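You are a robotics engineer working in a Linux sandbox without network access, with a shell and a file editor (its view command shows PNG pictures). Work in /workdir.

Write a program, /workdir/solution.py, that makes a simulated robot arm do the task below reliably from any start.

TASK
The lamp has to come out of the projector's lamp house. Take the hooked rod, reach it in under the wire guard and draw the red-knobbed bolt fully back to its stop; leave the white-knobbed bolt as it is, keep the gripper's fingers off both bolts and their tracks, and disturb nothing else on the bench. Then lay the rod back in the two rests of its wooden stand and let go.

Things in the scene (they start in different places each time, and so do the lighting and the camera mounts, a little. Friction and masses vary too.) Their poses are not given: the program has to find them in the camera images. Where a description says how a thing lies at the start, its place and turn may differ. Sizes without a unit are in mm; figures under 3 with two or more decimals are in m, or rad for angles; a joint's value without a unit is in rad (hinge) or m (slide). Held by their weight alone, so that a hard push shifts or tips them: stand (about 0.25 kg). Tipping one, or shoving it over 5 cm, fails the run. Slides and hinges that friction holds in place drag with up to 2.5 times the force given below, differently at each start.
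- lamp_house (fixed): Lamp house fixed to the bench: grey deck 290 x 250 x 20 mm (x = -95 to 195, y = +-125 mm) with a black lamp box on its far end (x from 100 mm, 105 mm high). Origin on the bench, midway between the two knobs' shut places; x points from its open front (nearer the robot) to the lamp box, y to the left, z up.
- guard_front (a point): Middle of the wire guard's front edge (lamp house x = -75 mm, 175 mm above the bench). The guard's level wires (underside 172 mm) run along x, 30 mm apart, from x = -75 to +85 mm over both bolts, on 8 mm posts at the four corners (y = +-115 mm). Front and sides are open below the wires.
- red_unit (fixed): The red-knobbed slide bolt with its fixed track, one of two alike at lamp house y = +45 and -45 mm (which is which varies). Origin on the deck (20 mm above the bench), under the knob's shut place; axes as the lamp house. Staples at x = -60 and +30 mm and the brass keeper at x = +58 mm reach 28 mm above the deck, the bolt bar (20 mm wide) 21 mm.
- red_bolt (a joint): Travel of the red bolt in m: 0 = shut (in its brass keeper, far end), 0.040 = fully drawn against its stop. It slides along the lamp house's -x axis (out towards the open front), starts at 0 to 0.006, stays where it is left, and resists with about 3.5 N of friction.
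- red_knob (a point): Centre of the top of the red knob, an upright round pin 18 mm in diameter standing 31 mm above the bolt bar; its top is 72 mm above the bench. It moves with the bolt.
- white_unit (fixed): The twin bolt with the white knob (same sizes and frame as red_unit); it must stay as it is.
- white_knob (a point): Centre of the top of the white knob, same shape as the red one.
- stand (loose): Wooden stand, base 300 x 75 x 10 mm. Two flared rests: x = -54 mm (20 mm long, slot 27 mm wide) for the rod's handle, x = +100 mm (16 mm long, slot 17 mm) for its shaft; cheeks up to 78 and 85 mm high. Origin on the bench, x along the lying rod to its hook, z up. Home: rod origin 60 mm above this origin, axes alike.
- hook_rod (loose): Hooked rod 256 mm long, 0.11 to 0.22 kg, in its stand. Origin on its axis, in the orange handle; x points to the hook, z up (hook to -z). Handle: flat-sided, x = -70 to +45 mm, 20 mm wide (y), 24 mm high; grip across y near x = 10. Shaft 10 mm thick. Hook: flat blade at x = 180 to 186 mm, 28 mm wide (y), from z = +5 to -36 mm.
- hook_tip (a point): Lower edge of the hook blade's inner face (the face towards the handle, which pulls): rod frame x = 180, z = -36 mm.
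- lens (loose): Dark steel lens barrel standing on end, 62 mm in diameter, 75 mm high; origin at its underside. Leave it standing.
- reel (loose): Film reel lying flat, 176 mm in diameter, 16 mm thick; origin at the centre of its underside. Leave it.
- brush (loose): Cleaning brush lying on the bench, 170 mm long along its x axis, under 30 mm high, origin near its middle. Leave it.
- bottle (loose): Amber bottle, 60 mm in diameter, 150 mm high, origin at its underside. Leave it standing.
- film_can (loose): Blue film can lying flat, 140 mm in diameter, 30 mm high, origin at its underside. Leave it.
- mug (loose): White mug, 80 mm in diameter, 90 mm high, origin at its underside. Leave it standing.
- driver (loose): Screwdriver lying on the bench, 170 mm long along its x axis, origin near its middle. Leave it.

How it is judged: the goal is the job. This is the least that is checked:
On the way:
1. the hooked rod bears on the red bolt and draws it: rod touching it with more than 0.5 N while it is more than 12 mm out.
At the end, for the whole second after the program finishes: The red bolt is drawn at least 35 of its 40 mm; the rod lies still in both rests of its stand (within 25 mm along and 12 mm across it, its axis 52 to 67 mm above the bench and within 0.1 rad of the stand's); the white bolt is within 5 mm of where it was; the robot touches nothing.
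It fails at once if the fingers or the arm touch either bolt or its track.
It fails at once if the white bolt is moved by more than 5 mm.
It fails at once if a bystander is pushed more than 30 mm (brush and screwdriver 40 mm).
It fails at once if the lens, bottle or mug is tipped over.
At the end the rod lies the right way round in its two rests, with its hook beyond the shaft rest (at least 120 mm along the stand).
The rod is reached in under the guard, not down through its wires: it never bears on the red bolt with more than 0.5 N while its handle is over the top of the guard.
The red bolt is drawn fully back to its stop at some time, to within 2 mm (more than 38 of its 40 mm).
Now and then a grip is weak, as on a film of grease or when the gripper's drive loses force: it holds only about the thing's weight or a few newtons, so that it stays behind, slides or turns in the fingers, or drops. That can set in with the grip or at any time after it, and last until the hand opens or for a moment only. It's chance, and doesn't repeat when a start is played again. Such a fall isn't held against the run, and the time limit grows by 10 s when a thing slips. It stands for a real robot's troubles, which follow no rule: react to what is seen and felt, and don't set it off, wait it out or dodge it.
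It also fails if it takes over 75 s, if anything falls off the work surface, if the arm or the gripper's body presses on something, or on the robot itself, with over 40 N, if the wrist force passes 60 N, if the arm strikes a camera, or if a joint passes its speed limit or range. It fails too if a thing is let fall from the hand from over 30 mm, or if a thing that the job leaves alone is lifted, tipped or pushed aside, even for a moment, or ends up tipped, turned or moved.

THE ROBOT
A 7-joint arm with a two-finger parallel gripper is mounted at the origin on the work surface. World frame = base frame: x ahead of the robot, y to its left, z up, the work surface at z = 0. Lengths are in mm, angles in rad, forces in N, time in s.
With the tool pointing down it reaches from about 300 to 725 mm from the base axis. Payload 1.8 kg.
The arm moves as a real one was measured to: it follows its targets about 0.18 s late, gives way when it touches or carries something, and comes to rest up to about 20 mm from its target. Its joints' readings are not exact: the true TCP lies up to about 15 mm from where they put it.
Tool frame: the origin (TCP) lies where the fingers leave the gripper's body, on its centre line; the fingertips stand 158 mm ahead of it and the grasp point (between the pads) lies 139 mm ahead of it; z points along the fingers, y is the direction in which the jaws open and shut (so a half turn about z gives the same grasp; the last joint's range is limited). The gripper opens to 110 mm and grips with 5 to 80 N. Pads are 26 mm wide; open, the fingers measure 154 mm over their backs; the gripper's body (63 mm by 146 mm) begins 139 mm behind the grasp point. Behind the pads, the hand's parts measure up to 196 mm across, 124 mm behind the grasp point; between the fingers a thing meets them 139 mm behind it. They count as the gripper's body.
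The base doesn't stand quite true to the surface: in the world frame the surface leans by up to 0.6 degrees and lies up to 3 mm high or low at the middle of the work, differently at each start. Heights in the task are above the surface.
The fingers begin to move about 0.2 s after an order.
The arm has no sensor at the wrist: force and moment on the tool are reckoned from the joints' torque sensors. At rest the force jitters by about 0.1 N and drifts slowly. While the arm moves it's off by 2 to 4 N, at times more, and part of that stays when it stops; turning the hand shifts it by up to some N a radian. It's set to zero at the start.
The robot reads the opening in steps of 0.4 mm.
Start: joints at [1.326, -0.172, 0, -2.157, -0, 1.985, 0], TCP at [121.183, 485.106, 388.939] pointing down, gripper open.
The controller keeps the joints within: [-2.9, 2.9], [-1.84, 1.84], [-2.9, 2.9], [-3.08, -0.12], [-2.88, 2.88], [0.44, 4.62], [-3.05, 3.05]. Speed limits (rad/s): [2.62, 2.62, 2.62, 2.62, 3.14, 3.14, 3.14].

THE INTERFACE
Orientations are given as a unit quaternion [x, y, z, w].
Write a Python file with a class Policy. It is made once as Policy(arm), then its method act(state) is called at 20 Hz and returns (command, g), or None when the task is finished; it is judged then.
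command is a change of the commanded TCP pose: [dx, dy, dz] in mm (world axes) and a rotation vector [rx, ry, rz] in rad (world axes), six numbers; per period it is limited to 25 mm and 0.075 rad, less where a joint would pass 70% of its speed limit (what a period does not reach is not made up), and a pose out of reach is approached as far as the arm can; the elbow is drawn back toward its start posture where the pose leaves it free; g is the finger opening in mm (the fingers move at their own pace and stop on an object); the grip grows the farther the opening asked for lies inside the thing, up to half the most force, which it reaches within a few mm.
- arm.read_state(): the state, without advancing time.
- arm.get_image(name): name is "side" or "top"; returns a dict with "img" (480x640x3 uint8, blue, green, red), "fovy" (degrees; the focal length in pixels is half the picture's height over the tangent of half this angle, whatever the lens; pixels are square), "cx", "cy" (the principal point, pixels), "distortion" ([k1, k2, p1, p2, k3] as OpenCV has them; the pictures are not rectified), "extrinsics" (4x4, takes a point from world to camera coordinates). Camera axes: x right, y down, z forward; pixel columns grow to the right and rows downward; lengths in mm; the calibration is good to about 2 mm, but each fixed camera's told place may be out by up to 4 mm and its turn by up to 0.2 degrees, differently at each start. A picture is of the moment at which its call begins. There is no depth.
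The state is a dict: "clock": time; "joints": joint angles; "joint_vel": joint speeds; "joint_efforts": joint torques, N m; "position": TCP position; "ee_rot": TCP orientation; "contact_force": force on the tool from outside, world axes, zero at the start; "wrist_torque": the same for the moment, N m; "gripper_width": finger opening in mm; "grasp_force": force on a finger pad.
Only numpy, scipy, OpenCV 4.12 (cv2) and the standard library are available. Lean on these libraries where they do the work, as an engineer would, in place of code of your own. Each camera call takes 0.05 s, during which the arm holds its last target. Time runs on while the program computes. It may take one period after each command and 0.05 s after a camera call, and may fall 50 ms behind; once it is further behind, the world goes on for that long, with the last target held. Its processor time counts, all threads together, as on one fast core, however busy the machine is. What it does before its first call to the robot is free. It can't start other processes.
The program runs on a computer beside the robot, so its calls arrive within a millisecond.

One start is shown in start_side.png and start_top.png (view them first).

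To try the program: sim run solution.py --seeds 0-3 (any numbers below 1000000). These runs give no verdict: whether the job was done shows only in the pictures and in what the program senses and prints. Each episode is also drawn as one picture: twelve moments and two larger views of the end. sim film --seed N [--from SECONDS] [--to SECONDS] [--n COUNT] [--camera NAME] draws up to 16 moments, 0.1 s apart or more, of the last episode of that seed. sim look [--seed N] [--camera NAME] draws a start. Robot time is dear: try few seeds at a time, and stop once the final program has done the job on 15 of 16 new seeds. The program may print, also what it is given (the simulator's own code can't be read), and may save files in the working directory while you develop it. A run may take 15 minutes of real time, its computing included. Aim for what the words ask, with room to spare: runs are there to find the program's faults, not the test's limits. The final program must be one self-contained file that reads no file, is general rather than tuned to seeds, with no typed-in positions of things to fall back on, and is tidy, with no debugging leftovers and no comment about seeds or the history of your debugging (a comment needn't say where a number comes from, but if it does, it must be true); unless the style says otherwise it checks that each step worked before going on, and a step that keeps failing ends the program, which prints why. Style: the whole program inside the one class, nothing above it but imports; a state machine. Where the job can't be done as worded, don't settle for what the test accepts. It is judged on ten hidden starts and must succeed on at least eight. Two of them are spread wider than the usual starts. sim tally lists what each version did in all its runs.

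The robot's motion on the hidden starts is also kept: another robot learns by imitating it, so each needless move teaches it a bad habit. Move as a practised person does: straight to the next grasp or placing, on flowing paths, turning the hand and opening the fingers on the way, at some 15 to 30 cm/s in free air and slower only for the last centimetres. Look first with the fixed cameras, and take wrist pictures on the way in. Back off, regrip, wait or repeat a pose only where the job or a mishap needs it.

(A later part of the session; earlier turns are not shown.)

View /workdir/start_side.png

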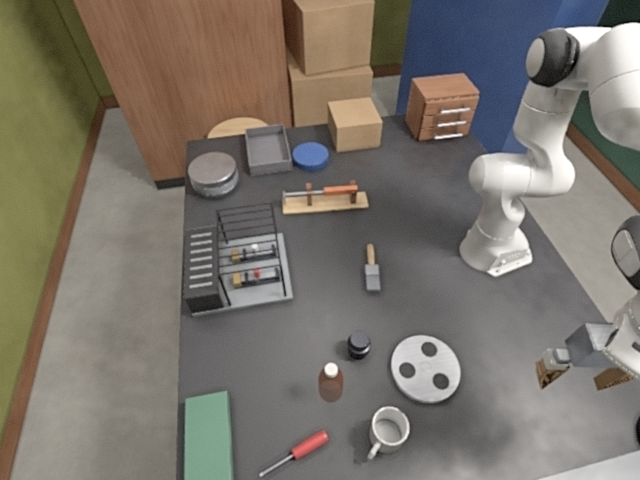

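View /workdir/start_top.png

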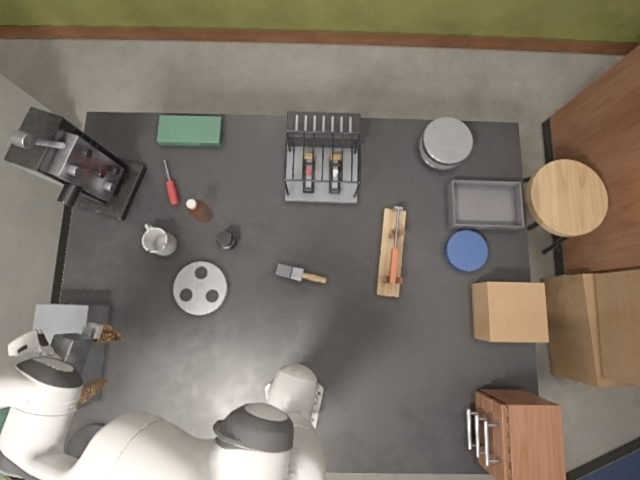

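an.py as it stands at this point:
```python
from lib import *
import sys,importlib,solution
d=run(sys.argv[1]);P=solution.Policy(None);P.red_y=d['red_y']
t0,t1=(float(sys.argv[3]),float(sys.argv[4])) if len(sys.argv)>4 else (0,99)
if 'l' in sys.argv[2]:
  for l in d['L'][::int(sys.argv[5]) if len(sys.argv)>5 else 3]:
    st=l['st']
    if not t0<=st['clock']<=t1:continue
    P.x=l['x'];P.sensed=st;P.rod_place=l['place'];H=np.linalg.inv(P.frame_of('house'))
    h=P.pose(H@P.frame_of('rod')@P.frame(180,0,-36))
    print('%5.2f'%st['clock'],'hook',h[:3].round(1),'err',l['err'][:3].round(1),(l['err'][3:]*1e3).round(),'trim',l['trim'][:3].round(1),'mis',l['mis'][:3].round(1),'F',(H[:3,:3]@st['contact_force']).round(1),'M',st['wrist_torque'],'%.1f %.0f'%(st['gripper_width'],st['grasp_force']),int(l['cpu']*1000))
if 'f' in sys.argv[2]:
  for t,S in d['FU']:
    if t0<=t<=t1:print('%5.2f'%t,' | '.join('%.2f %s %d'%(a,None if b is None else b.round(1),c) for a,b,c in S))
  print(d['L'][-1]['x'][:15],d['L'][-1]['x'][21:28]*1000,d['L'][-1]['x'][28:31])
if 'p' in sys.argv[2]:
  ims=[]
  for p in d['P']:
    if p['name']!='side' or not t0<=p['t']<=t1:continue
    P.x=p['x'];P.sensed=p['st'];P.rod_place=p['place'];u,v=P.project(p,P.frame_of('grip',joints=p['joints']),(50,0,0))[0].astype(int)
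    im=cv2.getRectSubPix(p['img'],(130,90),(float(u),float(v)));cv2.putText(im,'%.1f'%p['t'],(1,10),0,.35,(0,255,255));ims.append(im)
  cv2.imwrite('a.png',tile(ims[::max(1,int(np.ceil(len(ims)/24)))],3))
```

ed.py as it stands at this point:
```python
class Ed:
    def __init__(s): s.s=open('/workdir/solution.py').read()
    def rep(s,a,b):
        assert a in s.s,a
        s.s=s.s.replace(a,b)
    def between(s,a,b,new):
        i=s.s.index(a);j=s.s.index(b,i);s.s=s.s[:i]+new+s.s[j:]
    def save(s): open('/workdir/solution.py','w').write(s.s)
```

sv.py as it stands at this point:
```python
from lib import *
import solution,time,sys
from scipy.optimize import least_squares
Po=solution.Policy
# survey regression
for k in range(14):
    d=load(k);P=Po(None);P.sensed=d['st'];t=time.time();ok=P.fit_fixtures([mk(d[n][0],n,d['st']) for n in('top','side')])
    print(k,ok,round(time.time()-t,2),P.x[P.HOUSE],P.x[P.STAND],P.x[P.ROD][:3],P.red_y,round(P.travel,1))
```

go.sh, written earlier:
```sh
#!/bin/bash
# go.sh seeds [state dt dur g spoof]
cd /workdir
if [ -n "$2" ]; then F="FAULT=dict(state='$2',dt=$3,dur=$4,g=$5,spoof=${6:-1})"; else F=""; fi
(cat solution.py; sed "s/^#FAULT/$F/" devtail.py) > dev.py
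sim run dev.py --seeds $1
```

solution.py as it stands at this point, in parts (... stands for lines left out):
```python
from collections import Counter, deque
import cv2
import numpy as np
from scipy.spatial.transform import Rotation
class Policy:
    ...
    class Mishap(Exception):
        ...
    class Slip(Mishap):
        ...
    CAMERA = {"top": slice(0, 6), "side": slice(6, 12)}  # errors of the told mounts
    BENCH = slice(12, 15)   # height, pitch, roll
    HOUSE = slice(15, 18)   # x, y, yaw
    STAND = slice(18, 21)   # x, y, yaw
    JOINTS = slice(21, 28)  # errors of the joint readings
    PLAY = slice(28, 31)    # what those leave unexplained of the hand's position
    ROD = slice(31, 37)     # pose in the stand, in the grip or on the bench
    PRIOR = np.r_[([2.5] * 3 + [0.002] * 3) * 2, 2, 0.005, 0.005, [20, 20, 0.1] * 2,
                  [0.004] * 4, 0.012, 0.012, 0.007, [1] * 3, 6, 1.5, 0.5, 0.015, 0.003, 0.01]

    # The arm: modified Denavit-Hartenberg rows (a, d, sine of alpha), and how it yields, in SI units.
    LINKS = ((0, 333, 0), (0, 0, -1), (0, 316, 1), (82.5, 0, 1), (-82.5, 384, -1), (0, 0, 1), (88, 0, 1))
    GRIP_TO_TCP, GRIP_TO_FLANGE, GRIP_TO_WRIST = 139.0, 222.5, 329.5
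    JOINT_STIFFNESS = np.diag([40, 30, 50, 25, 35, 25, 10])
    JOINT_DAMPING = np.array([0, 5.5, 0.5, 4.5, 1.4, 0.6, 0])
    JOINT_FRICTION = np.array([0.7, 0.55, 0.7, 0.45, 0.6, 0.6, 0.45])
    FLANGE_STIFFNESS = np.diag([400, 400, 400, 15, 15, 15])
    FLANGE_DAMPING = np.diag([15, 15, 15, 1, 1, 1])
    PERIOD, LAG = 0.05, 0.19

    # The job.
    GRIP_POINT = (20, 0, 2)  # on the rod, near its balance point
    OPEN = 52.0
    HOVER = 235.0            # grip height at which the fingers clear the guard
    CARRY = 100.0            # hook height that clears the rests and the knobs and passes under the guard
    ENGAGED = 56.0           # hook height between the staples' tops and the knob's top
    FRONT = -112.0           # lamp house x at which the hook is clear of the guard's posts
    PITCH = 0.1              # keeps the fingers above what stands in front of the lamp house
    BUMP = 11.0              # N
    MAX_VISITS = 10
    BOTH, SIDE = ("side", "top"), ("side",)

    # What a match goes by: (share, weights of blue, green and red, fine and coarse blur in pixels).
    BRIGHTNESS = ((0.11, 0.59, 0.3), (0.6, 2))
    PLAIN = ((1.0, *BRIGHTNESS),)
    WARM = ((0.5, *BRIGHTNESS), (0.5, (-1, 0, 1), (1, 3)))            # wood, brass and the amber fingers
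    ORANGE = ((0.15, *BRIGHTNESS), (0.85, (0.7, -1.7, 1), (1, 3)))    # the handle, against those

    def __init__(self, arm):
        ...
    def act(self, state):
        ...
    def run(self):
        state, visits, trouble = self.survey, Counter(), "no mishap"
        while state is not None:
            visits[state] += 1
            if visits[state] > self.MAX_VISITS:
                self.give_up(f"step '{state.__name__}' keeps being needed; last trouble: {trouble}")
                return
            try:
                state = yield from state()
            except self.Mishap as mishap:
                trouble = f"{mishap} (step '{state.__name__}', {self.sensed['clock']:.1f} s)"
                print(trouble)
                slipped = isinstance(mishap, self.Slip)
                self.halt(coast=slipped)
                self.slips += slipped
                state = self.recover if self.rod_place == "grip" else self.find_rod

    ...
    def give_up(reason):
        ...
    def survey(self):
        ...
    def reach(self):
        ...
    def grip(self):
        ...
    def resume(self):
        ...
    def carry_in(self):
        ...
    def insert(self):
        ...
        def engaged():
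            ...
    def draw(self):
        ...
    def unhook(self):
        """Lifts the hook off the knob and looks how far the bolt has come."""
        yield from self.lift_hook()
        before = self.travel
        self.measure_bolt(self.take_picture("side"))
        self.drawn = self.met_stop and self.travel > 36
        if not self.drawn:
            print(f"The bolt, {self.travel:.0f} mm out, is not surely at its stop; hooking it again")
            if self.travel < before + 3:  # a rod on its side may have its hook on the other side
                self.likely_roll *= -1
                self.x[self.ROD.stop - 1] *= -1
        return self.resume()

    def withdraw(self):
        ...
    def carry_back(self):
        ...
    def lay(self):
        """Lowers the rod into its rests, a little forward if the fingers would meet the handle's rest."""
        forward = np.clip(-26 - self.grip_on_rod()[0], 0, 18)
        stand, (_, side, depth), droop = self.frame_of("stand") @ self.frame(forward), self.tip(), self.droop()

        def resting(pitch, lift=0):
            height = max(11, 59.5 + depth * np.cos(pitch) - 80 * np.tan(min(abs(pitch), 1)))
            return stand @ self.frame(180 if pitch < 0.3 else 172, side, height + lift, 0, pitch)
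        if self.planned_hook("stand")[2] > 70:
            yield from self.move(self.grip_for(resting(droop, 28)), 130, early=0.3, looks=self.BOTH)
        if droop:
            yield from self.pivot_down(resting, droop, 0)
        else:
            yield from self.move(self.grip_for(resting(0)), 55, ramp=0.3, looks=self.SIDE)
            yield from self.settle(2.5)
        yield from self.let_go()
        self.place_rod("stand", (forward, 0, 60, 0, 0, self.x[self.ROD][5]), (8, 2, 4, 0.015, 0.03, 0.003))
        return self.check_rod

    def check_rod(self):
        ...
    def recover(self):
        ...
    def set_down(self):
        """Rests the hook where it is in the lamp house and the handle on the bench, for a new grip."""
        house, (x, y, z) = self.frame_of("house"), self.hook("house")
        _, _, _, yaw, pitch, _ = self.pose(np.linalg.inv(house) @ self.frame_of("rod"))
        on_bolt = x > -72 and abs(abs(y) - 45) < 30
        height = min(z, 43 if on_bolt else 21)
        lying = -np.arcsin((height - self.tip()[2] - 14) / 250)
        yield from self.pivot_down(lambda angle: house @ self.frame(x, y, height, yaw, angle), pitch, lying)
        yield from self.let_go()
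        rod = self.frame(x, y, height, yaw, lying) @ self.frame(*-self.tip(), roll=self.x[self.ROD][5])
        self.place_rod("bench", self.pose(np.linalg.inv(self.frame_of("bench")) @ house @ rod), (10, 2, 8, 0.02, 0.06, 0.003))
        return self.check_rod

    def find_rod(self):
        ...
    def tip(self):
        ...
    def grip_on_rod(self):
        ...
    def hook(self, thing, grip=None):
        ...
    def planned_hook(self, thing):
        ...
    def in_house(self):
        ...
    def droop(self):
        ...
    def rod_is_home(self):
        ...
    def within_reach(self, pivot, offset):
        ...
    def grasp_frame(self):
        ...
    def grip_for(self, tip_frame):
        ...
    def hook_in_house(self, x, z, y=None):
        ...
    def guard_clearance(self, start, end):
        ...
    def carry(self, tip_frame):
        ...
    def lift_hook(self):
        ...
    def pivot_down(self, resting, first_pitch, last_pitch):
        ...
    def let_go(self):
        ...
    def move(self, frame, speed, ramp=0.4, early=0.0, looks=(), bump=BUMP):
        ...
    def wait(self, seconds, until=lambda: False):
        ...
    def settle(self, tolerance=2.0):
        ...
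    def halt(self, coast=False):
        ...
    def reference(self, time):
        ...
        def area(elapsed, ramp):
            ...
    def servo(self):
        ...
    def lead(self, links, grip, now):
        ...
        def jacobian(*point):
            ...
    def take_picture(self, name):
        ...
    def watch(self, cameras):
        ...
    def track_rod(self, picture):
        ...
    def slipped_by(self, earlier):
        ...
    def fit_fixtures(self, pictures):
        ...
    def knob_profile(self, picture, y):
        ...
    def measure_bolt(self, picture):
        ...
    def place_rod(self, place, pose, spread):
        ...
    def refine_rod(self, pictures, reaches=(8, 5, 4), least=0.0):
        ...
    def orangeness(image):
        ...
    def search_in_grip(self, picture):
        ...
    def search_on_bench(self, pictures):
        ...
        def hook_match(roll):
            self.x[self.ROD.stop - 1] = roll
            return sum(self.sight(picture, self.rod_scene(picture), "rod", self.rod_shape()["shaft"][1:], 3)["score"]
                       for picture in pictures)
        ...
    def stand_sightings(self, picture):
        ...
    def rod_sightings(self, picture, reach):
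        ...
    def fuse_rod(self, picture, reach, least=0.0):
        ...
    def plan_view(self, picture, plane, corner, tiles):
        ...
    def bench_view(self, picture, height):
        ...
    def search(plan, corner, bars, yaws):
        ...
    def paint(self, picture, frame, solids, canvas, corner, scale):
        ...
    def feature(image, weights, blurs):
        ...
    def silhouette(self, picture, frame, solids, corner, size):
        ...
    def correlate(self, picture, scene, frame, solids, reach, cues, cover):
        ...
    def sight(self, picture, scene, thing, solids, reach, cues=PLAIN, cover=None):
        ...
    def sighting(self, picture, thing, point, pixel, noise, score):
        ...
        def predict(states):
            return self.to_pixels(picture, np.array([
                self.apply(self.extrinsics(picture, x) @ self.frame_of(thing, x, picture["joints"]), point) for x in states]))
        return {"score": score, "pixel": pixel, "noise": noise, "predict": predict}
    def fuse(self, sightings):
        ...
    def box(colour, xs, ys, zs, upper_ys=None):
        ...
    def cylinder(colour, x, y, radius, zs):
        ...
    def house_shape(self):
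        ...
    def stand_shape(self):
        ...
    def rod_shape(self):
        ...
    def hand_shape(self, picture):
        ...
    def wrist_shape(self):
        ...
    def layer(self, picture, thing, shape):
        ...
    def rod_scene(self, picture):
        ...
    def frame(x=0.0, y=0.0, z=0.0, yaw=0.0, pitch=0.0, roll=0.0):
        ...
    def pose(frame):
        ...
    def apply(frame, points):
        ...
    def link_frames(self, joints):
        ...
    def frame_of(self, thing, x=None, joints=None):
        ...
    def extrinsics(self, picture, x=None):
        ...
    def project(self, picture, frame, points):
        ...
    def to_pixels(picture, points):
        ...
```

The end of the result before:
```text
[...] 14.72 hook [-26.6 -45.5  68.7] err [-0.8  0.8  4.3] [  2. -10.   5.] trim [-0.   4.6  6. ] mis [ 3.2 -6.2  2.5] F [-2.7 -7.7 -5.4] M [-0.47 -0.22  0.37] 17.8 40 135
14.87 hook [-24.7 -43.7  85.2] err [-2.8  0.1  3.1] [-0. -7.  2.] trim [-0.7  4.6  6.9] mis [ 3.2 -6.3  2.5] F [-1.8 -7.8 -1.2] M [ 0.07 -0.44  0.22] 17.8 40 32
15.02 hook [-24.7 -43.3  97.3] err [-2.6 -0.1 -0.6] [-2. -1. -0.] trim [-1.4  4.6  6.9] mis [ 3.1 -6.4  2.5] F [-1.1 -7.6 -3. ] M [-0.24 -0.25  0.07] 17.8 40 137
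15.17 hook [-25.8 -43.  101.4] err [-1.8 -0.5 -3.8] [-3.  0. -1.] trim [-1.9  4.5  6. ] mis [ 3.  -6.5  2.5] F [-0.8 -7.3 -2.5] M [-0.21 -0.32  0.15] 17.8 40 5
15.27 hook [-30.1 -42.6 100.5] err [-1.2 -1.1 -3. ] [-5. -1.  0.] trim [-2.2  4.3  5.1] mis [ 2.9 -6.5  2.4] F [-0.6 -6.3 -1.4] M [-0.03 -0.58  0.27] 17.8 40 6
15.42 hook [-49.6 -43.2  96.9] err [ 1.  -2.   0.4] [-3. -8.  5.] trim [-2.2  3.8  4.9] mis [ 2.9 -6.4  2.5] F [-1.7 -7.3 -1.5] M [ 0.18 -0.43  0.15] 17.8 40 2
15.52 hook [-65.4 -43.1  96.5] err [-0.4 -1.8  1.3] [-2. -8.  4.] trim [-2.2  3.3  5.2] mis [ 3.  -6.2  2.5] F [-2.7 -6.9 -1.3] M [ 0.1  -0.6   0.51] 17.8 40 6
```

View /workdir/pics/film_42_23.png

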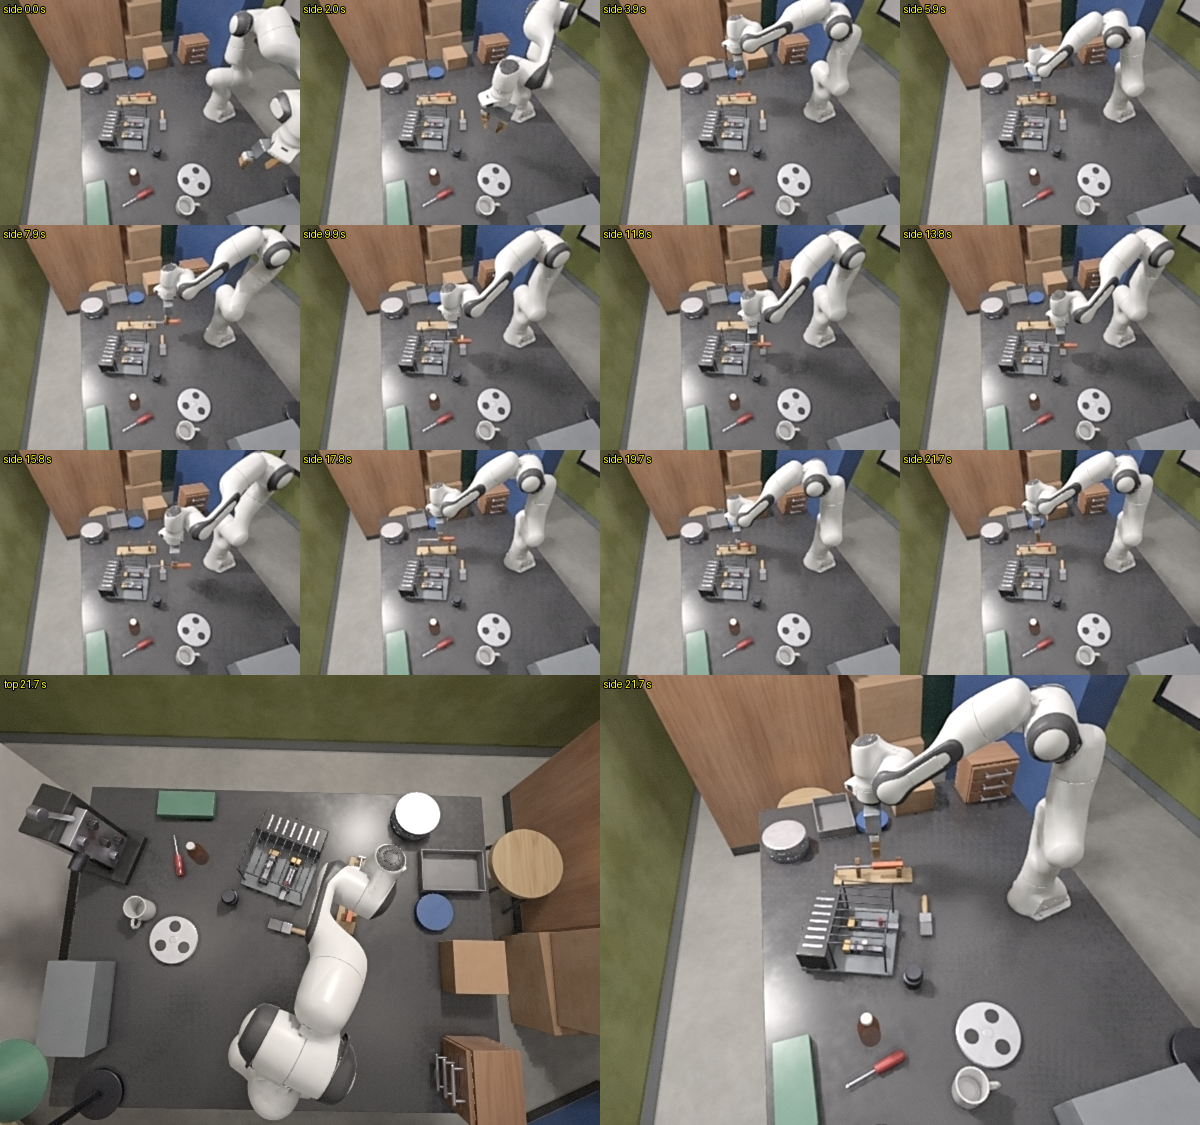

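```bash
cd /workdir && ./go.sh 16 draw 1.6 99 19.92; ./go.sh 14 carry_in 0 99 20.05; sim tally | tail -4
```

```text
seed 16: ran (32.87 s, 0.47 s of it while the program computed)
  peaks (forces smoothed over 0.04 s; joint_speed as a share of its limit): {'wrist_N': 14.82, 'joint_speed': 0.32}
  printed:
    the rod has slipped in the fingers (step 'draw', 12.1 s)
    the handle has left the fingers (step 'withdraw', 13.1 s)
    0.0 survey > 0.0 reach > 5.4 grip > 5.8 carry_in > 8.0 insert > 10.1 draw[rod [-22.   -0.1   0.5] [0.   0.01 0.  ] hook [ 13.8 -43.   53.7] tr 4.6] > FAULT@11.7 > 12.1 recover[rod [-10.3   0.1  -8.2] [-0.   -0.19  0.  ] hook [  0.2 -45.9  70.3] tr 4.6] > 12.4 withdraw > 13.1 recover[rod [-10.3   0.1  -8.2] [-0.   -0.19  0.  ] hook [ 15.6 -42.6  83.5] tr 4.6] > 13.4 find_rod[rod [-10.3   0.1  -8.2] [-0.   -0.19  0.  ] hook [ 16.8 -41.6  77.7] tr 4.6] > 16.9 reach > 21.1 grip > 21.5 insert > 23.0 draw[rod [-17.3  -0.1  -3.1] [ 0.   -0.15  0.  ] hook [ 12.  -44.8  55.2] tr 12.1] > 25.9 unhook[rod [-18.   -0.1  -2.1] [ 0.   -0.16  0.  ] hook [-32.2 -45.   54.2] tr 12.1] > 26.8 withdraw > 27.4 carry_back > 28.9 lay > 30.6 check_rod[rod [ 0.  0. 60.] [0. 0. 0.] hook [  41.2 -282.5   61.1] tr 41.0]
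    END 31.5 drawn True travel 41.0 stand [-1.   -0.37 61.35  0.    0.02  0.  ] dq [  5.   0.   2.  -1.  18. -11.  -8.] house [616.25 -28.74   0.01] /workdir/runs/r26.pkl
seed 16 drawn, picture: /workdir/pics/film_43_16.png
1 run
seed 14: ran (23.91 s, 0.21 s of it while the program computed)
  peaks (forces smoothed over 0.04 s; joint_speed as a share of its limit): {'wrist_N': 14.1, 'joint_speed': 0.23}
  printed:
    the rod has slipped in the fingers (step 'carry_in', 6.5 s)
    the handle has left the fingers (step 'lay', 6.9 s)
    0.0 survey > 0.0 reach > 5.5 grip > 5.9 carry_in > FAULT@5.9 > 6.5 recover[rod [-19.1   0.1 -23.9] [-0.   -0.04  0.  ] hook [ -90.4 -215.8   35.2] tr 4.0] > 6.8 carry_back > 6.8 lay > 6.9 recover[rod [-19.1   0.1 -23.9] [-0.   -0.04  0.  ] hook [ -88.5 -218.3   84.7] tr 4.0] > 7.2 find_rod[rod [-19.1   0.1 -23.9] [-0.   -0.04  0.  ] hook [ -93.4 -215.9   71.5] tr 4.0] > 7.6 reach > 8.9 grip > 9.3 carry_in > 11.5 insert > 13.5 draw[rod [-19.4  -0.1   0.5] [-0.   -0.01 -0.  ] hook [14.4 43.8 56. ] tr 4.0] > 16.8 unhook[rod [-19.2  -0.1   0.4] [-0.   -0.04 -0.  ] hook [-31.1  44.9  55.8] tr 4.0] > 17.7 withdraw > 18.3 carry_back > 19.8 lay > 21.7 check_rod[rod [ 0.  0. 60.] [ 0.  0. -0.] hook [ -69.7 -217.    80.3] tr 39.9]
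    END 22.5 drawn True travel 39.9 stand [ 0.39 -0.59 60.6   0.01  0.01 -0.  ] dq [  5.   1.   4.  -2.  19. -10.   4.] house [ 686.54 -116.17   -0.17] /workdir/runs/r27.pkl
seed 14 drawn, picture: /workdir/pics/film_44_14.png
1 run
version 20, dev.py: 1 runs, on seeds 23; peak wrist force 14 N, highest fall 0 mm, largest shift of a thing to be left alone 0 mm
version 21, dev.py: 1 runs, on seeds 16; peak wrist force 15 N, highest fall 28 mm, largest shift of a thing to be left alone 0 mm
version 22, dev.py: 1 runs, on seeds 14; peak wrist force 14 N, highest fall 0 mm, largest shift of a thing to be left alone 0 mm
The program as it stands hasn't run.
```

```bash
cd /workdir && sim film --seed 16 --from 11.5 --to 27 --n 12 --camera side; python3 an.py 26 p 11 27; python3 an.py 26 l 20 27 4 | cut -c1-180
```

View /workdir/a.png

```text
picture: /workdir/pics/part_2_16.png
20.07 hook [  4.  -48.1  49. ] err [0.1 1.4 1.4] [-5. -6. 10.] trim [-1.5  3.2  1.9] mis [ 4.  -5.9  2.4] F [-4.   1.   0.7] M [ 0.13  1.35 -0.46] 52.2 0 2
20.27 hook [  4.  -48.1  49. ] err [ 0.4 -4.5  1.3] [-2. -2. -7.] trim [-1.2  1.8  2.6] mis [ 4.1 -5.4  2.4] F [-3.9  1.7 -0.2] M [ 0.4   1.24 -0.5 ] 52.2 0 4
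20.48 hook [  4.  -48.1  49. ] err [ 0.4 -3.2  1.9] [ 0. -3. -6.] trim [-1.  -0.4  3.4] mis [ 4.1 -4.9  2.4] F [-3.3  1.  -1.1] M [ 0.27  1.09 -0.4 ] 52.2 0 8
20.68 hook [  4.  -48.1  49. ] err [-0.   1.   1.3] [ 2. -3.  0.] trim [-1.  -0.6  4.3] mis [ 4.2 -4.5  2.3] F [-3.6  1.4  0.8] M [ 0.27  1.26 -0.51] 52.2 0 2
20.88 hook [  4.  -48.1  49. ] err [-0.3  1.3 -0.6] [ 1. -0.  1.] trim [-1.1  0.1  4.4] mis [ 4.2 -4.2  2.4] F [-4.9  0.4  0.7] M [ 0.03  1.55 -0.53] 52.2 0 6
21.07 hook [  4.  -48.1  49. ] err [ 0.3 -0.1 -1.1] [-1. -1.  1.] trim [-1.   0.3  3.8] mis [ 4.2 -4.   2.4] F [-4.8  2.2 -0. ] M [ 0.47  1.5  -0.64] 52.2 0 4
21.27 hook [  4.  -48.1  49. ] err [ 0.3 -0.1 -0.7] [-1. -0.  1.] trim [-1.   0.3  3.8] mis [ 4.2 -3.9  2.4] F [-4.9  2.3  0.6] M [ 0.49  1.53 -0.66] 52.2 0 4
21.48 hook [  5.1 -48.4  50.8] err [ 0.1  0.2 -0.9] [-1.  1.  1.] trim [-1.   0.3  3.7] mis [ 4.2 -3.9  2.3] F [-5.4  2.1  1.1] M [ 0.53  1.54 -0.67] 17.8 40 98
21.73 hook [  5.1 -48.5  50.9] err [-0.1  0.4 -1. ] [-1.  2.  1.] trim [-1.1  0.5  3.1] mis [ 4.  -3.7  2.1] F [-5.3  2.1  0.7] M [ 0.52  1.58 -0.67] 17.8 40 3
21.98 hook [  4.6 -47.4  49.4] err [ 2.2 -0.1  1.7] [-1.  4. -3.] trim [-0.6  0.6  3.4] mis [ 3.8 -3.9  1.9] F [-7.7  2.4 -1.7] M [ 0.52  1.78 -1.  ] 17.8 40 5
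22.23 hook [  8.7 -43.7  55.7] err [ 1.1 -2.3 -2.6] [-1.  6. -7.] trim [ 0.9 -0.1  3.2] mis [ 3.6 -4.6  1.6] F [-4.6  2.3 -1. ] M [ 0.51  1.04 -0.74] 17.8 40 5
22.48 hook [ 11.8 -42.1  56.4] err [-0.6 -3.  -2. ] [-2.  0. -2.] trim [ 1.  -1.6  1.7] mis [ 3.5 -5.5  1.3] F [-6.2  1.1 -3.7] M [ 0.5   0.9  -0.75] 17.8 40 2
22.68 hook [ 12.1 -42.5  53.4] err [-1.2 -2.2  2.1] [-2. -2.  0.] trim [ 0.1 -3.   2.2] mis [ 3.5 -6.3  1. ] F [-4.7  2.4 -2.4] M [ 0.51  0.49 -0.8 ] 17.8 40 129
22.93 hook [ 12.6 -44.6  54.9] err [-2.4  0.   3.5] [-0.  6.  2.] trim [-1.1 -3.2  3.9] mis [ 3.6 -7.   0.7] F [-4.8  2.  -1.9] M [ 0.41  0.32 -0.83] 17.8 40 2
23.18 hook [  6.3 -45.2  55. ] err [2.9 0.5 1.5] [-1. -9.  1.] trim [-0.4 -3.   5.1] mis [ 3.7 -7.1  0.4] F [-3.6  2.7 -0.6] M [ 0.47  0.07 -0.82] 17.8 40 6
23.43 hook [ -2.1 -45.5  51.5] err [-0.   0.5  0.3] [ -0. -31.  -1.] trim [ 0.5 -2.8  5.4] mis [ 3.5 -7.2  0.3] F [-0.1  1.4 -0.8] M [ 0.21 -0.95 -0.42] 17.8 40 6
23.68 hook [ -2.2 -45.6  50.9] err [0.2 0.5 1.4] [ -0. -27.  -1.] trim [ 0.6 -2.5  5.8] mis [ 3.3 -7.2  0.3] F [ 2.5  1.8 -1.1] M [ 0.29 -1.79 -0.4 ] 17.8 40 4
23.88 hook [ -2.2 -46.   51.8] err [0.1 0.6 1.8] [  1. -18.   0.] trim [ 0.6 -2.2  6.7] mis [ 3.  -7.2  0.4] F [ 4.   2.1 -0.9] M [ 0.21 -2.27 -0.49] 17.8 40 150
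24.12 hook [ -2.9 -46.2  54. ] err [0.2 0.6 1.1] [ 2. -9.  0.] trim [ 0.7 -1.9  7.4] mis [ 2.8 -7.1  0.5] F [ 4.8  0.5 -1.6] M [-0.02 -2.75 -0.46] 17.8 40 5
24.38 hook [ -5.9 -46.   54.3] err [0.8 0.5 0.8] [ 2. -9. -0.] trim [ 1.1 -1.6  7.9] mis [ 2.6 -7.1  0.6] F [ 5.1  1.3 -1.2] M [ 0.05 -2.85 -0.62] 17.8 40 6
24.62 hook [-11.1 -45.9  53.4] err [1.1 0.4 0.7] [  2. -13.  -1.] trim [ 1.8 -1.4  8.3] mis [ 2.4 -7.1  0.7] F [ 3.7  1.5 -1.8] M [ 0.15 -2.79 -0.83] 17.8 40 3
24.88 hook [-17.8 -45.8  53.4] err [3.2 0.3 0.4] [  2. -14.  -1.] trim [ 2.6 -1.3  8.5] mis [ 2.2 -7.1  0.7] F [ 4.4  2.7 -1.7] M [ 0.35 -2.9  -0.95] 17.8 40 2
25.07 hook [-24.1 -45.6  53.2] err [ 1.7  0.1 -0.2] [  2. -14.  -1.] trim [ 3.5 -1.2  8.5] mis [ 2.1 -7.1  0.8] F [ 4.9  0.9 -1.3] M [ 0.   -2.97 -0.66] 17.8 40 134
25.32 hook [-32.9 -45.4  52. ] err [ 0.7 -0.1 -0.5] [  2. -16.  -1.] trim [ 4.6 -1.2  8.3] mis [ 2.1 -7.   0.8] F [ 5.8  1.1 -2.3] M [ 0.08 -3.4  -0.7 ] 17.8 40 5
25.57 hook [-33.1 -45.2  52.7] err [ 0.2 -0.3  1.2] [1. 0. 1.] trim [ 4.7 -1.3  8.7] mis [ 2.  -7.   0.9] F [ 8.4  1.7 -2.9] M [ 0.19 -4.35 -0.85] 17.8 40 2
25.77 hook [-33.1 -45.   53.5] err [ 0.2 -0.4  1. ] [1. 4. 1.] trim [ 1.2 -2.5  5.9] mis [ 2. -7.  1.] F [ 8.5  1.7 -2.3] M [ 0.18 -4.24 -0.85] 17.8 40 3
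25.98 hook [-31.7 -45.1  54.6] err [-1.  -0.3  0.4] [1. 6. 1.] trim [-1.4 -3.4  4.1] mis [ 2. -7.  1.] F [-1.9  2.2 -0.6] M [ 0.31 -0.6  -0.77] 17.8 40 4
26.23 hook [-30.7 -45.6  54.1] err [-1.3  0.2  0.4] [1. 3. 1.] trim [-2.2 -3.4  4.2] mis [ 2.1 -7.   1. ] F [-3.6  2.1 -1.5] M [ 0.38 -0.07 -0.68] 17.8 40 4
26.48 hook [-28.2 -45.6  56.4] err [2.6 0.5 1.5] [ 0. -5.  1.] trim [-1.4 -3.1  4.6] mis [ 2.1 -7.1  1. ] F [-5.8  2.3 -2.1] M [ 0.47  0.32 -0.92] 17.8 40 2
26.68 hook [-25.5 -45.7  69.8] err [-0.4  0.6  5.7] [  1. -10.   1.] trim [-1.  -2.9  7. ] mis [ 2.1 -7.2  1. ] F [-4.4  4.2 -1.2] M [ 0.66  0.24 -1.09] 17.8 40 136
26.98 hook [-22.8 -46.3  98.3] err [-2.7  0.8 -1.6] [2. 1. 2.] trim [-2.4 -2.4  7.5] mis [ 2.1 -7.4  0.9] F [-4.   2.   0.5] M [ 0.22  0.3  -0.67] 17.8 40 131
```

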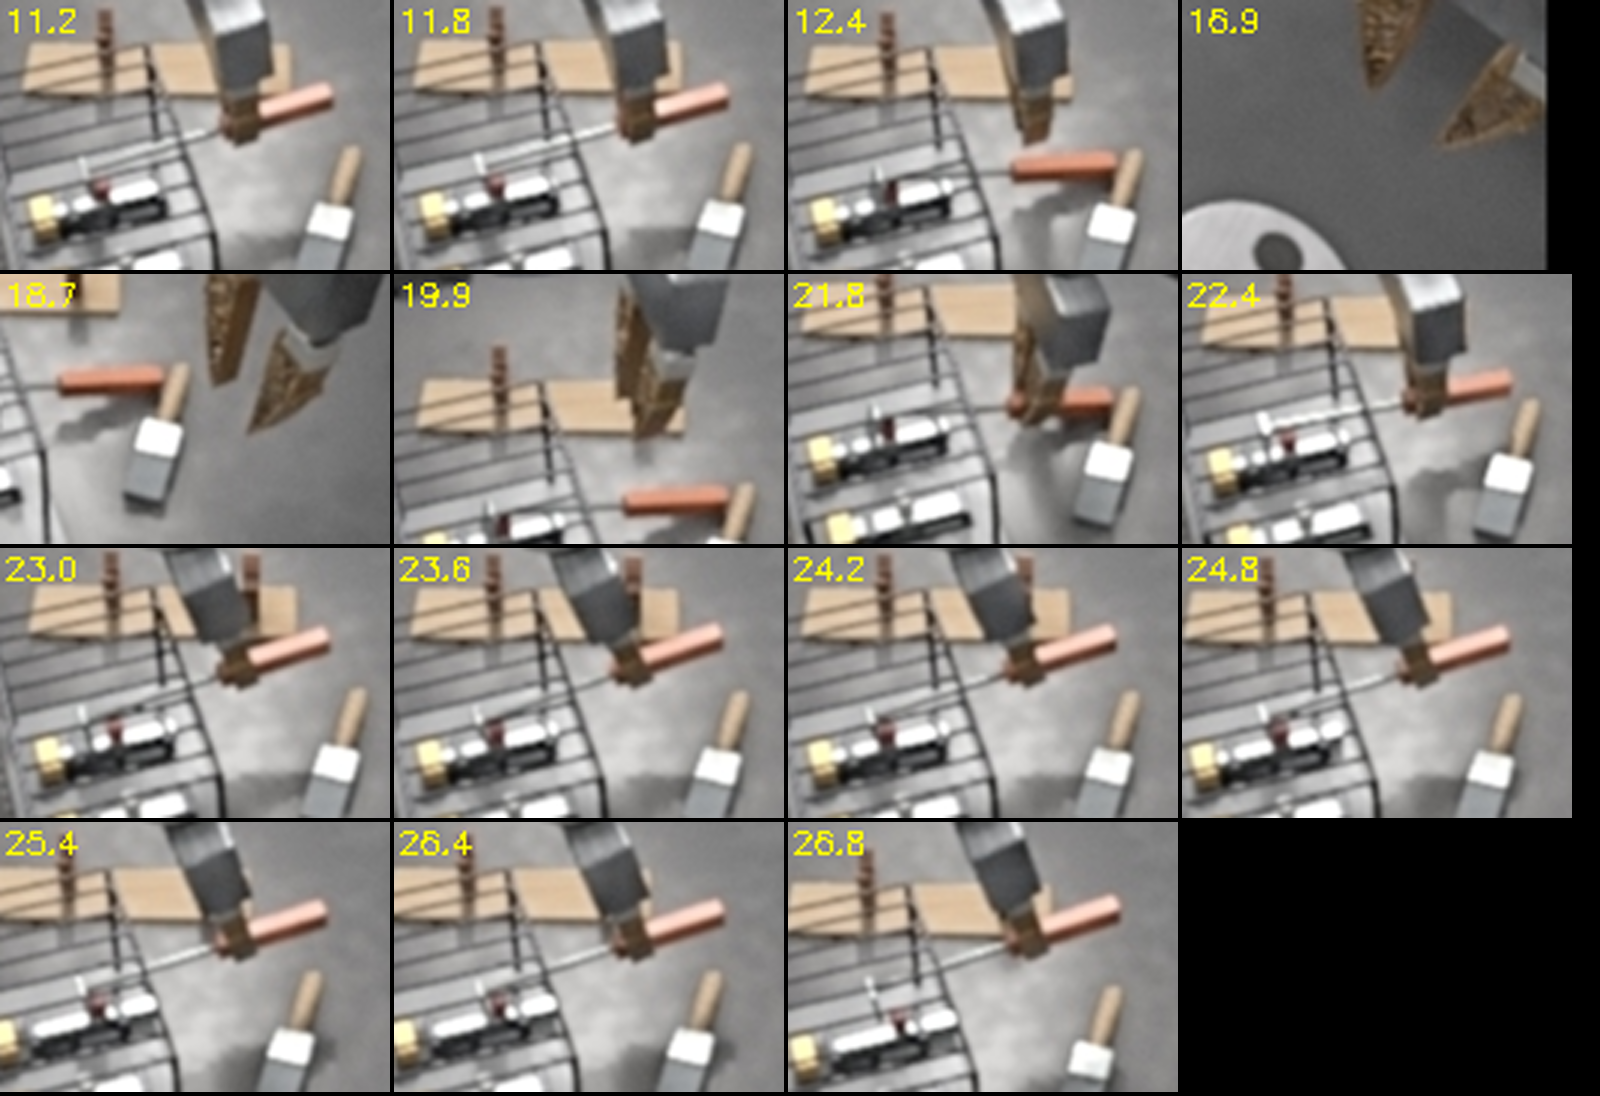

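```bash
cd /workdir && awk 'length>120{print FILENAME": "FNR": "length}' solution.py; python3 - <<'EOF'
import re,ast
s=open('solution.py').read();t=ast.parse(s)
c=[n for n in t.body if isinstance(n,ast.ClassDef)][0]
names=set()
for n in c.body:
    if isinstance(n,ast.FunctionDef): names.add(n.name)
    if isinstance(n,ast.Assign):
        for x in ast.walk(n.targets[0]):
            if isinstance(x,ast.Name): names.add(x.id)
names|=set(re.findall(r'self\.(\w+)',s))
for n in sorted(names):
    if len(re.findall(r'\b'+n+r'\b',s))<2: print('unused',n)
for f in ast.walk(t):
    if isinstance(f,ast.FunctionDef):
        st={x.id for x in ast.walk(f) if isinstance(x,ast.Name) and isinstance(x.ctx,ast.Store)}|{a.arg for a in f.args.args}
        ld={x.id for x in ast.walk(f) if isinstance(x,ast.Name) and isinstance(x.ctx,ast.Load)}
        u=st-ld-{'_','self'}
        if u: print(f.name,u)
print([type(n).__name__ for n in t.body])
EOF
grep -n -i -E 'seed|debug|todo' solution.py; awk 'length>120' solution.py
```

```text
solution.py: 294: 126
solution.py: 305: 121
solution.py: 560: 124
solution.py: 684: 122
solution.py: 694: 131
solution.py: 821: 122
solution.py: 833: 126
solution.py: 878: 124
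unused __init__
unused act
['ImportFrom', 'Import', 'Import', 'ImportFrom', 'ClassDef']
        self.place_rod("bench", self.pose(np.linalg.inv(self.frame_of("bench")) @ house @ rod), (10, 2, 8, 0.02, 0.06, 0.003))
            yield from self.move(self.frame(yaw=1.0) @ self.frame(430, 0, self.HOVER + 15, -0.6), 280, ramp=0.6, bump=25)
        x, y, yaw = self.search(plan.mean(2), corner, [(y, 60, 8) for y in range(-90, 91, 30)], np.arange(-1.3, 1.31, 0.08))
        scene = self.rod_scene(picture) if self.rod_place == "stand" else self.layer(picture, "stand", self.stand_shape())
            along = np.diff(self.project(picture, self.frame_of("rod", joints=picture["joints"]), [(0, 0, 0), (15, 0, 0)]), axis=0)
        sharpness = np.array([[2 * score - peak[1, 0] - peak[1, 2], twist], [twist, 2 * score - peak[0, 1] - peak[2, 1]]])
                self.apply(self.extrinsics(picture, x) @ self.frame_of(thing, x, picture["joints"]), point) for x in states]))
        shape["vents"] = [self.box((190, 190, 190), (117.5, 177.5), (y - 4, y + 4), (105, 106)) for y in range(-90, 91, 30)]
```

```bash
cd /workdir && cat > e2.py <<'EOF'
from ed import *
e=Ed()
e.rep('''        self.place_rod("bench", self.pose(np.linalg.inv(self.frame_of("bench")) @ house @ rod), (10, 2, 8, 0.02, 0.06, 0.003))
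''','''        on_bench = self.pose(np.linalg.inv(self.frame_of("bench")) @ house @ rod)
        self.place_rod("bench", on_bench, (10, 2, 8, 0.02, 0.06, 0.003))
''')
e.rep('''self.move(self.frame(yaw=1.0) @ self.frame(430, 0, self.HOVER + 15, -0.6), 280,''','''self.move(self.frame(*self.ASIDE), 280,''')
e.rep('''    BUMP = 11.0 ''','''    ASIDE = (232, 362, 250, 0.4)  # grip pose that leaves both cameras a free view
    BUMP = 11.0 ''')
e.rep('''        x, y, yaw = self.search(plan.mean(2), corner, [(y, 60, 8) for y in range(-90, 91, 30)], np.arange(-1.3, 1.31, 0.08))
''','''        vents = [(y, 60, 8) for y in self.VENT_YS]
        x, y, yaw = self.search(plan.mean(2), corner, vents, np.arange(-1.3, 1.31, 0.08))
''')
e.rep('''(105, 106)) for y in range(-90, 91, 30)]''','''(105, 106)) for y in self.VENT_YS]''')
e.rep('''    # What a match goes by''','''    VENT_YS = range(-90, 91, 30)  # the bright strips on the lamp box

    # What a match goes by''')
e.rep('''        scene = self.rod_scene(picture) if self.rod_place == "stand" else self.layer(picture, "stand", self.stand_shape())
''','''        empty = self.rod_place != "stand"
        scene = self.layer(picture, "stand", self.stand_shape()) if empty else self.rod_scene(picture)
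''')
e.rep('''            along = np.diff(self.project(picture, self.frame_of("rod", joints=picture["joints"]), [(0, 0, 0), (15, 0, 0)]), axis=0)
''','''            rod = self.frame_of("rod", joints=picture["joints"])
            along = np.diff(self.project(picture, rod, [(0, 0, 0), (15, 0, 0)]), axis=0)
''')
e.rep('''[[2 * score - peak[1, 0] - peak[1, 2], twist], [twist,''','''[[2 * score - peak[1, 0] - peak[1, 2], twist],
                              [twist,''')
e.rep('''            return self.to_pixels(picture, np.array([
                self.apply(self.extrinsics(picture, x) @ self.frame_of(thing, x, picture["joints"]), point) for x in states]))
''','''            frames = [self.extrinsics(picture, x) @ self.frame_of(thing, x, picture["joints"]) for x in states]
            return self.to_pixels(picture, np.array([self.apply(frame, point) for frame in frames]))
''')
e.rep('''    PRIOR = np.r_''','''    ROLL = ROD.stop - 1
    PRIOR = np.r_''')
e.save()
s=open('solution.py').read().replace('self.x[self.ROD.stop - 1]','self.x[self.ROLL]').replace('self.x[self.ROD][5]','self.x[self.ROLL]')
a=s.index('    GRIP_POINT = ');b=s.index('    MAX_VISITS')
L=[l.split('#',1) for l in s[a:b].splitlines()]
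s=s[:a]+''.join((l[0].rstrip().ljust(34)+'#'+l[1] if len(l)>1 else l[0])+'\n' for l in L)+s[b:]
open('solution.py','w').write(s)
EOF
python3 e2.py; awk 'length>120' solution.py; sed -n 22,66p solution.py; python3 sv.py 2>&1 | tail -16; sim run solution.py --seeds 100-103
```

```text

    # Layout of the estimated state, and its spread before anything is seen.
    CAMERA = {"top": slice(0, 6), "side": slice(6, 12)}  # errors of the told mounts
    BENCH = slice(12, 15)   # height, pitch, roll
    HOUSE = slice(15, 18)   # x, y, yaw
    STAND = slice(18, 21)   # x, y, yaw
    JOINTS = slice(21, 28)  # errors of the joint readings
    PLAY = slice(28, 31)    # what those leave unexplained of the hand's position
    ROD = slice(31, 37)     # pose in the stand, in the grip or on the bench
    ROLL = ROD.stop - 1
    PRIOR = np.r_[([2.5] * 3 + [0.002] * 3) * 2, 2, 0.005, 0.005, [20, 20, 0.1] * 2,
                  [0.004] * 4, 0.012, 0.012, 0.007, [1] * 3, 6, 1.5, 0.5, 0.015, 0.003, 0.01]

    # The arm: modified Denavit-Hartenberg rows (a, d, sine of alpha), and how it yields, in SI units.
    LINKS = ((0, 333, 0), (0, 0, -1), (0, 316, 1), (82.5, 0, 1), (-82.5, 384, -1), (0, 0, 1), (88, 0, 1))
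    GRIP_TO_TCP, GRIP_TO_FLANGE, GRIP_TO_WRIST = 139.0, 222.5, 329.5
    JOINT_STIFFNESS = np.diag([40, 30, 50, 25, 35, 25, 10])
    JOINT_DAMPING = np.array([0, 5.5, 0.5, 4.5, 1.4, 0.6, 0])
    JOINT_FRICTION = np.array([0.7, 0.55, 0.7, 0.45, 0.6, 0.6, 0.45])
    FLANGE_STIFFNESS = np.diag([400, 400, 400, 15, 15, 15])
    FLANGE_DAMPING = np.diag([15, 15, 15, 1, 1, 1])
    PERIOD, LAG = 0.05, 0.19

    # The job.
    GRIP_POINT = (20, 0, 2)       # on the rod, near its balance point
    OPEN = 52.0
    HOVER = 235.0                 # grip height at which the fingers clear the guard
    CARRY = 100.0                 # hook height that clears the rests and the knobs and passes under the guard
    ENGAGED = 56.0                # hook height between the staples' tops and the knob's top
    FRONT = -112.0                # lamp house x at which the hook is clear of the guard's posts
    PITCH = 0.1                   # keeps the fingers above what stands in front of the lamp house
    ASIDE = (232, 362, 250, 0.4)  # grip pose that leaves both cameras a free view
    BUMP = 11.0                   # N
    MAX_VISITS = 10
    BOTH, SIDE = ("side", "top"), ("side",)

    VENT_YS = range(-90, 91, 30)  # the bright strips on the lamp box

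    # What a match goes by: (share, weights of blue, green and red, fine and coarse blur in pixels).
    BRIGHTNESS = ((0.11, 0.59, 0.3), (0.6, 2))
    PLAIN = ((1.0, *BRIGHTNESS),)
    WARM = ((0.5, *BRIGHTNESS), (0.5, (-1, 0, 1), (1, 3)))            # wood, brass and the amber fingers
    ORANGE = ((0.15, *BRIGHTNESS), (0.85, (0.7, -1.7, 1), (1, 3)))    # the handle, against those

    def __init__(self, arm):
0 True 1.17 [677.8  -96.69  -0.67] [ 371.39 -375.99   -0.37] [ 0.24 -0.37 59.91] -45.0 2.3
1 True 1.19 [610.23 -23.05   0.38] [ 340.88 -269.14   -0.41] [-0.98  0.22 59.84] -45.0 5.5
2 True 1.15 [604.05   1.65  -0.48] [ 421.84 -355.39   -0.33] [-2.67 -0.01 59.85] -45.0 5.3
3 True 1.21 [605.98 -32.16  -0.02] [ 432.03 -345.16   -0.19] [-2.47  0.06 59.91] -45.0 3.7
4 True 1.17 [675.57 -52.68   0.12] [ 429.25 -207.27   -0.42] [ 3.24  0.69 60.04] -45.0 5.6
5 True 1.29 [636.57  99.47   0.12] [ 425.27 -224.87   -0.2 ] [-2.78 -0.14 59.85] 45.0 5.9
6 True 1.23 [567.55   1.75   0.25] [ 384.2  -292.67   -0.12] [-0.19 -0.21 59.95] 45.0 6.3
7 True 1.22 [585.39  49.85  -0.3 ] [ 335.82 -273.52   -0.22] [ 4.76 -0.37 59.86] -45.0 2.8
8 True 1.21 [610.46 128.9   -0.12] [ 426.96 -328.7    -0.23] [ 1.1  -0.31 60.07] 45.0 1.1
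9 True 1.2 [ 588.62 -118.3     0.25] [ 383.65 -278.83   -0.37] [ 3.25 -0.04 59.91] 45.0 4.7
10 True 1.26 [655.86  45.52  -0.4 ] [ 440.3  -330.1    -0.44] [ 5.02 -0.32 59.94] -45.0 5.6
11 True 1.16 [554.92   4.14   0.12] [ 357.09 -251.27   -0.13] [ 0.23  0.08 60.04] 45.0 1.6
12 True 1.14 [617.57  -0.14   0.11] [ 436.35 -309.78   -0.38] [-2.6  -0.36 60.01] -45.0 2.5
13 True 1.22 [684.31  22.44   0.23] [ 449.41 -260.52   -0.13] [ 0.46  0.29 59.88] -45.0 2.6
seed 100: ran (22.98 s, 0.18 s of it while the program computed)
  peaks (forces smoothed over 0.04 s; joint_speed as a share of its limit): {'wrist_N': 15.48, 'joint_speed': 0.24}
seed 101: ran (27.35 s, 0.2 s of it while the program computed)
  peaks (forces smoothed over 0.04 s; joint_speed as a share of its limit): {'wrist_N': 13.25, 'joint_speed': 0.22}
  printed:
    the grip has lost its force (step 'carry_in', 6.0 s)
    the grip has lost its force (step 'carry_in', 8.9 s)
seed 102: ran (19.62 s, 0.22 s of it while the program computed)
  peaks (forces smoothed over 0.04 s; joint_speed as a share of its limit): {'wrist_N': 10.43, 'joint_speed': 0.23}
seed 103: ran (22.95 s, 0.2 s of it while the program computed)
  peaks (forces smoothed over 0.04 s; joint_speed as a share of its limit): {'wrist_N': 16.33, 'joint_speed': 0.27}
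seed 100 drawn, picture: /workdir/pics/film_48_100.png
seed 101 drawn, picture: /workdir/pics/film_48_101.png
seed 102 drawn, picture: /workdir/pics/film_48_102.png
seed 103 drawn, picture: /workdir/pics/film_48_103.png
4 run
```

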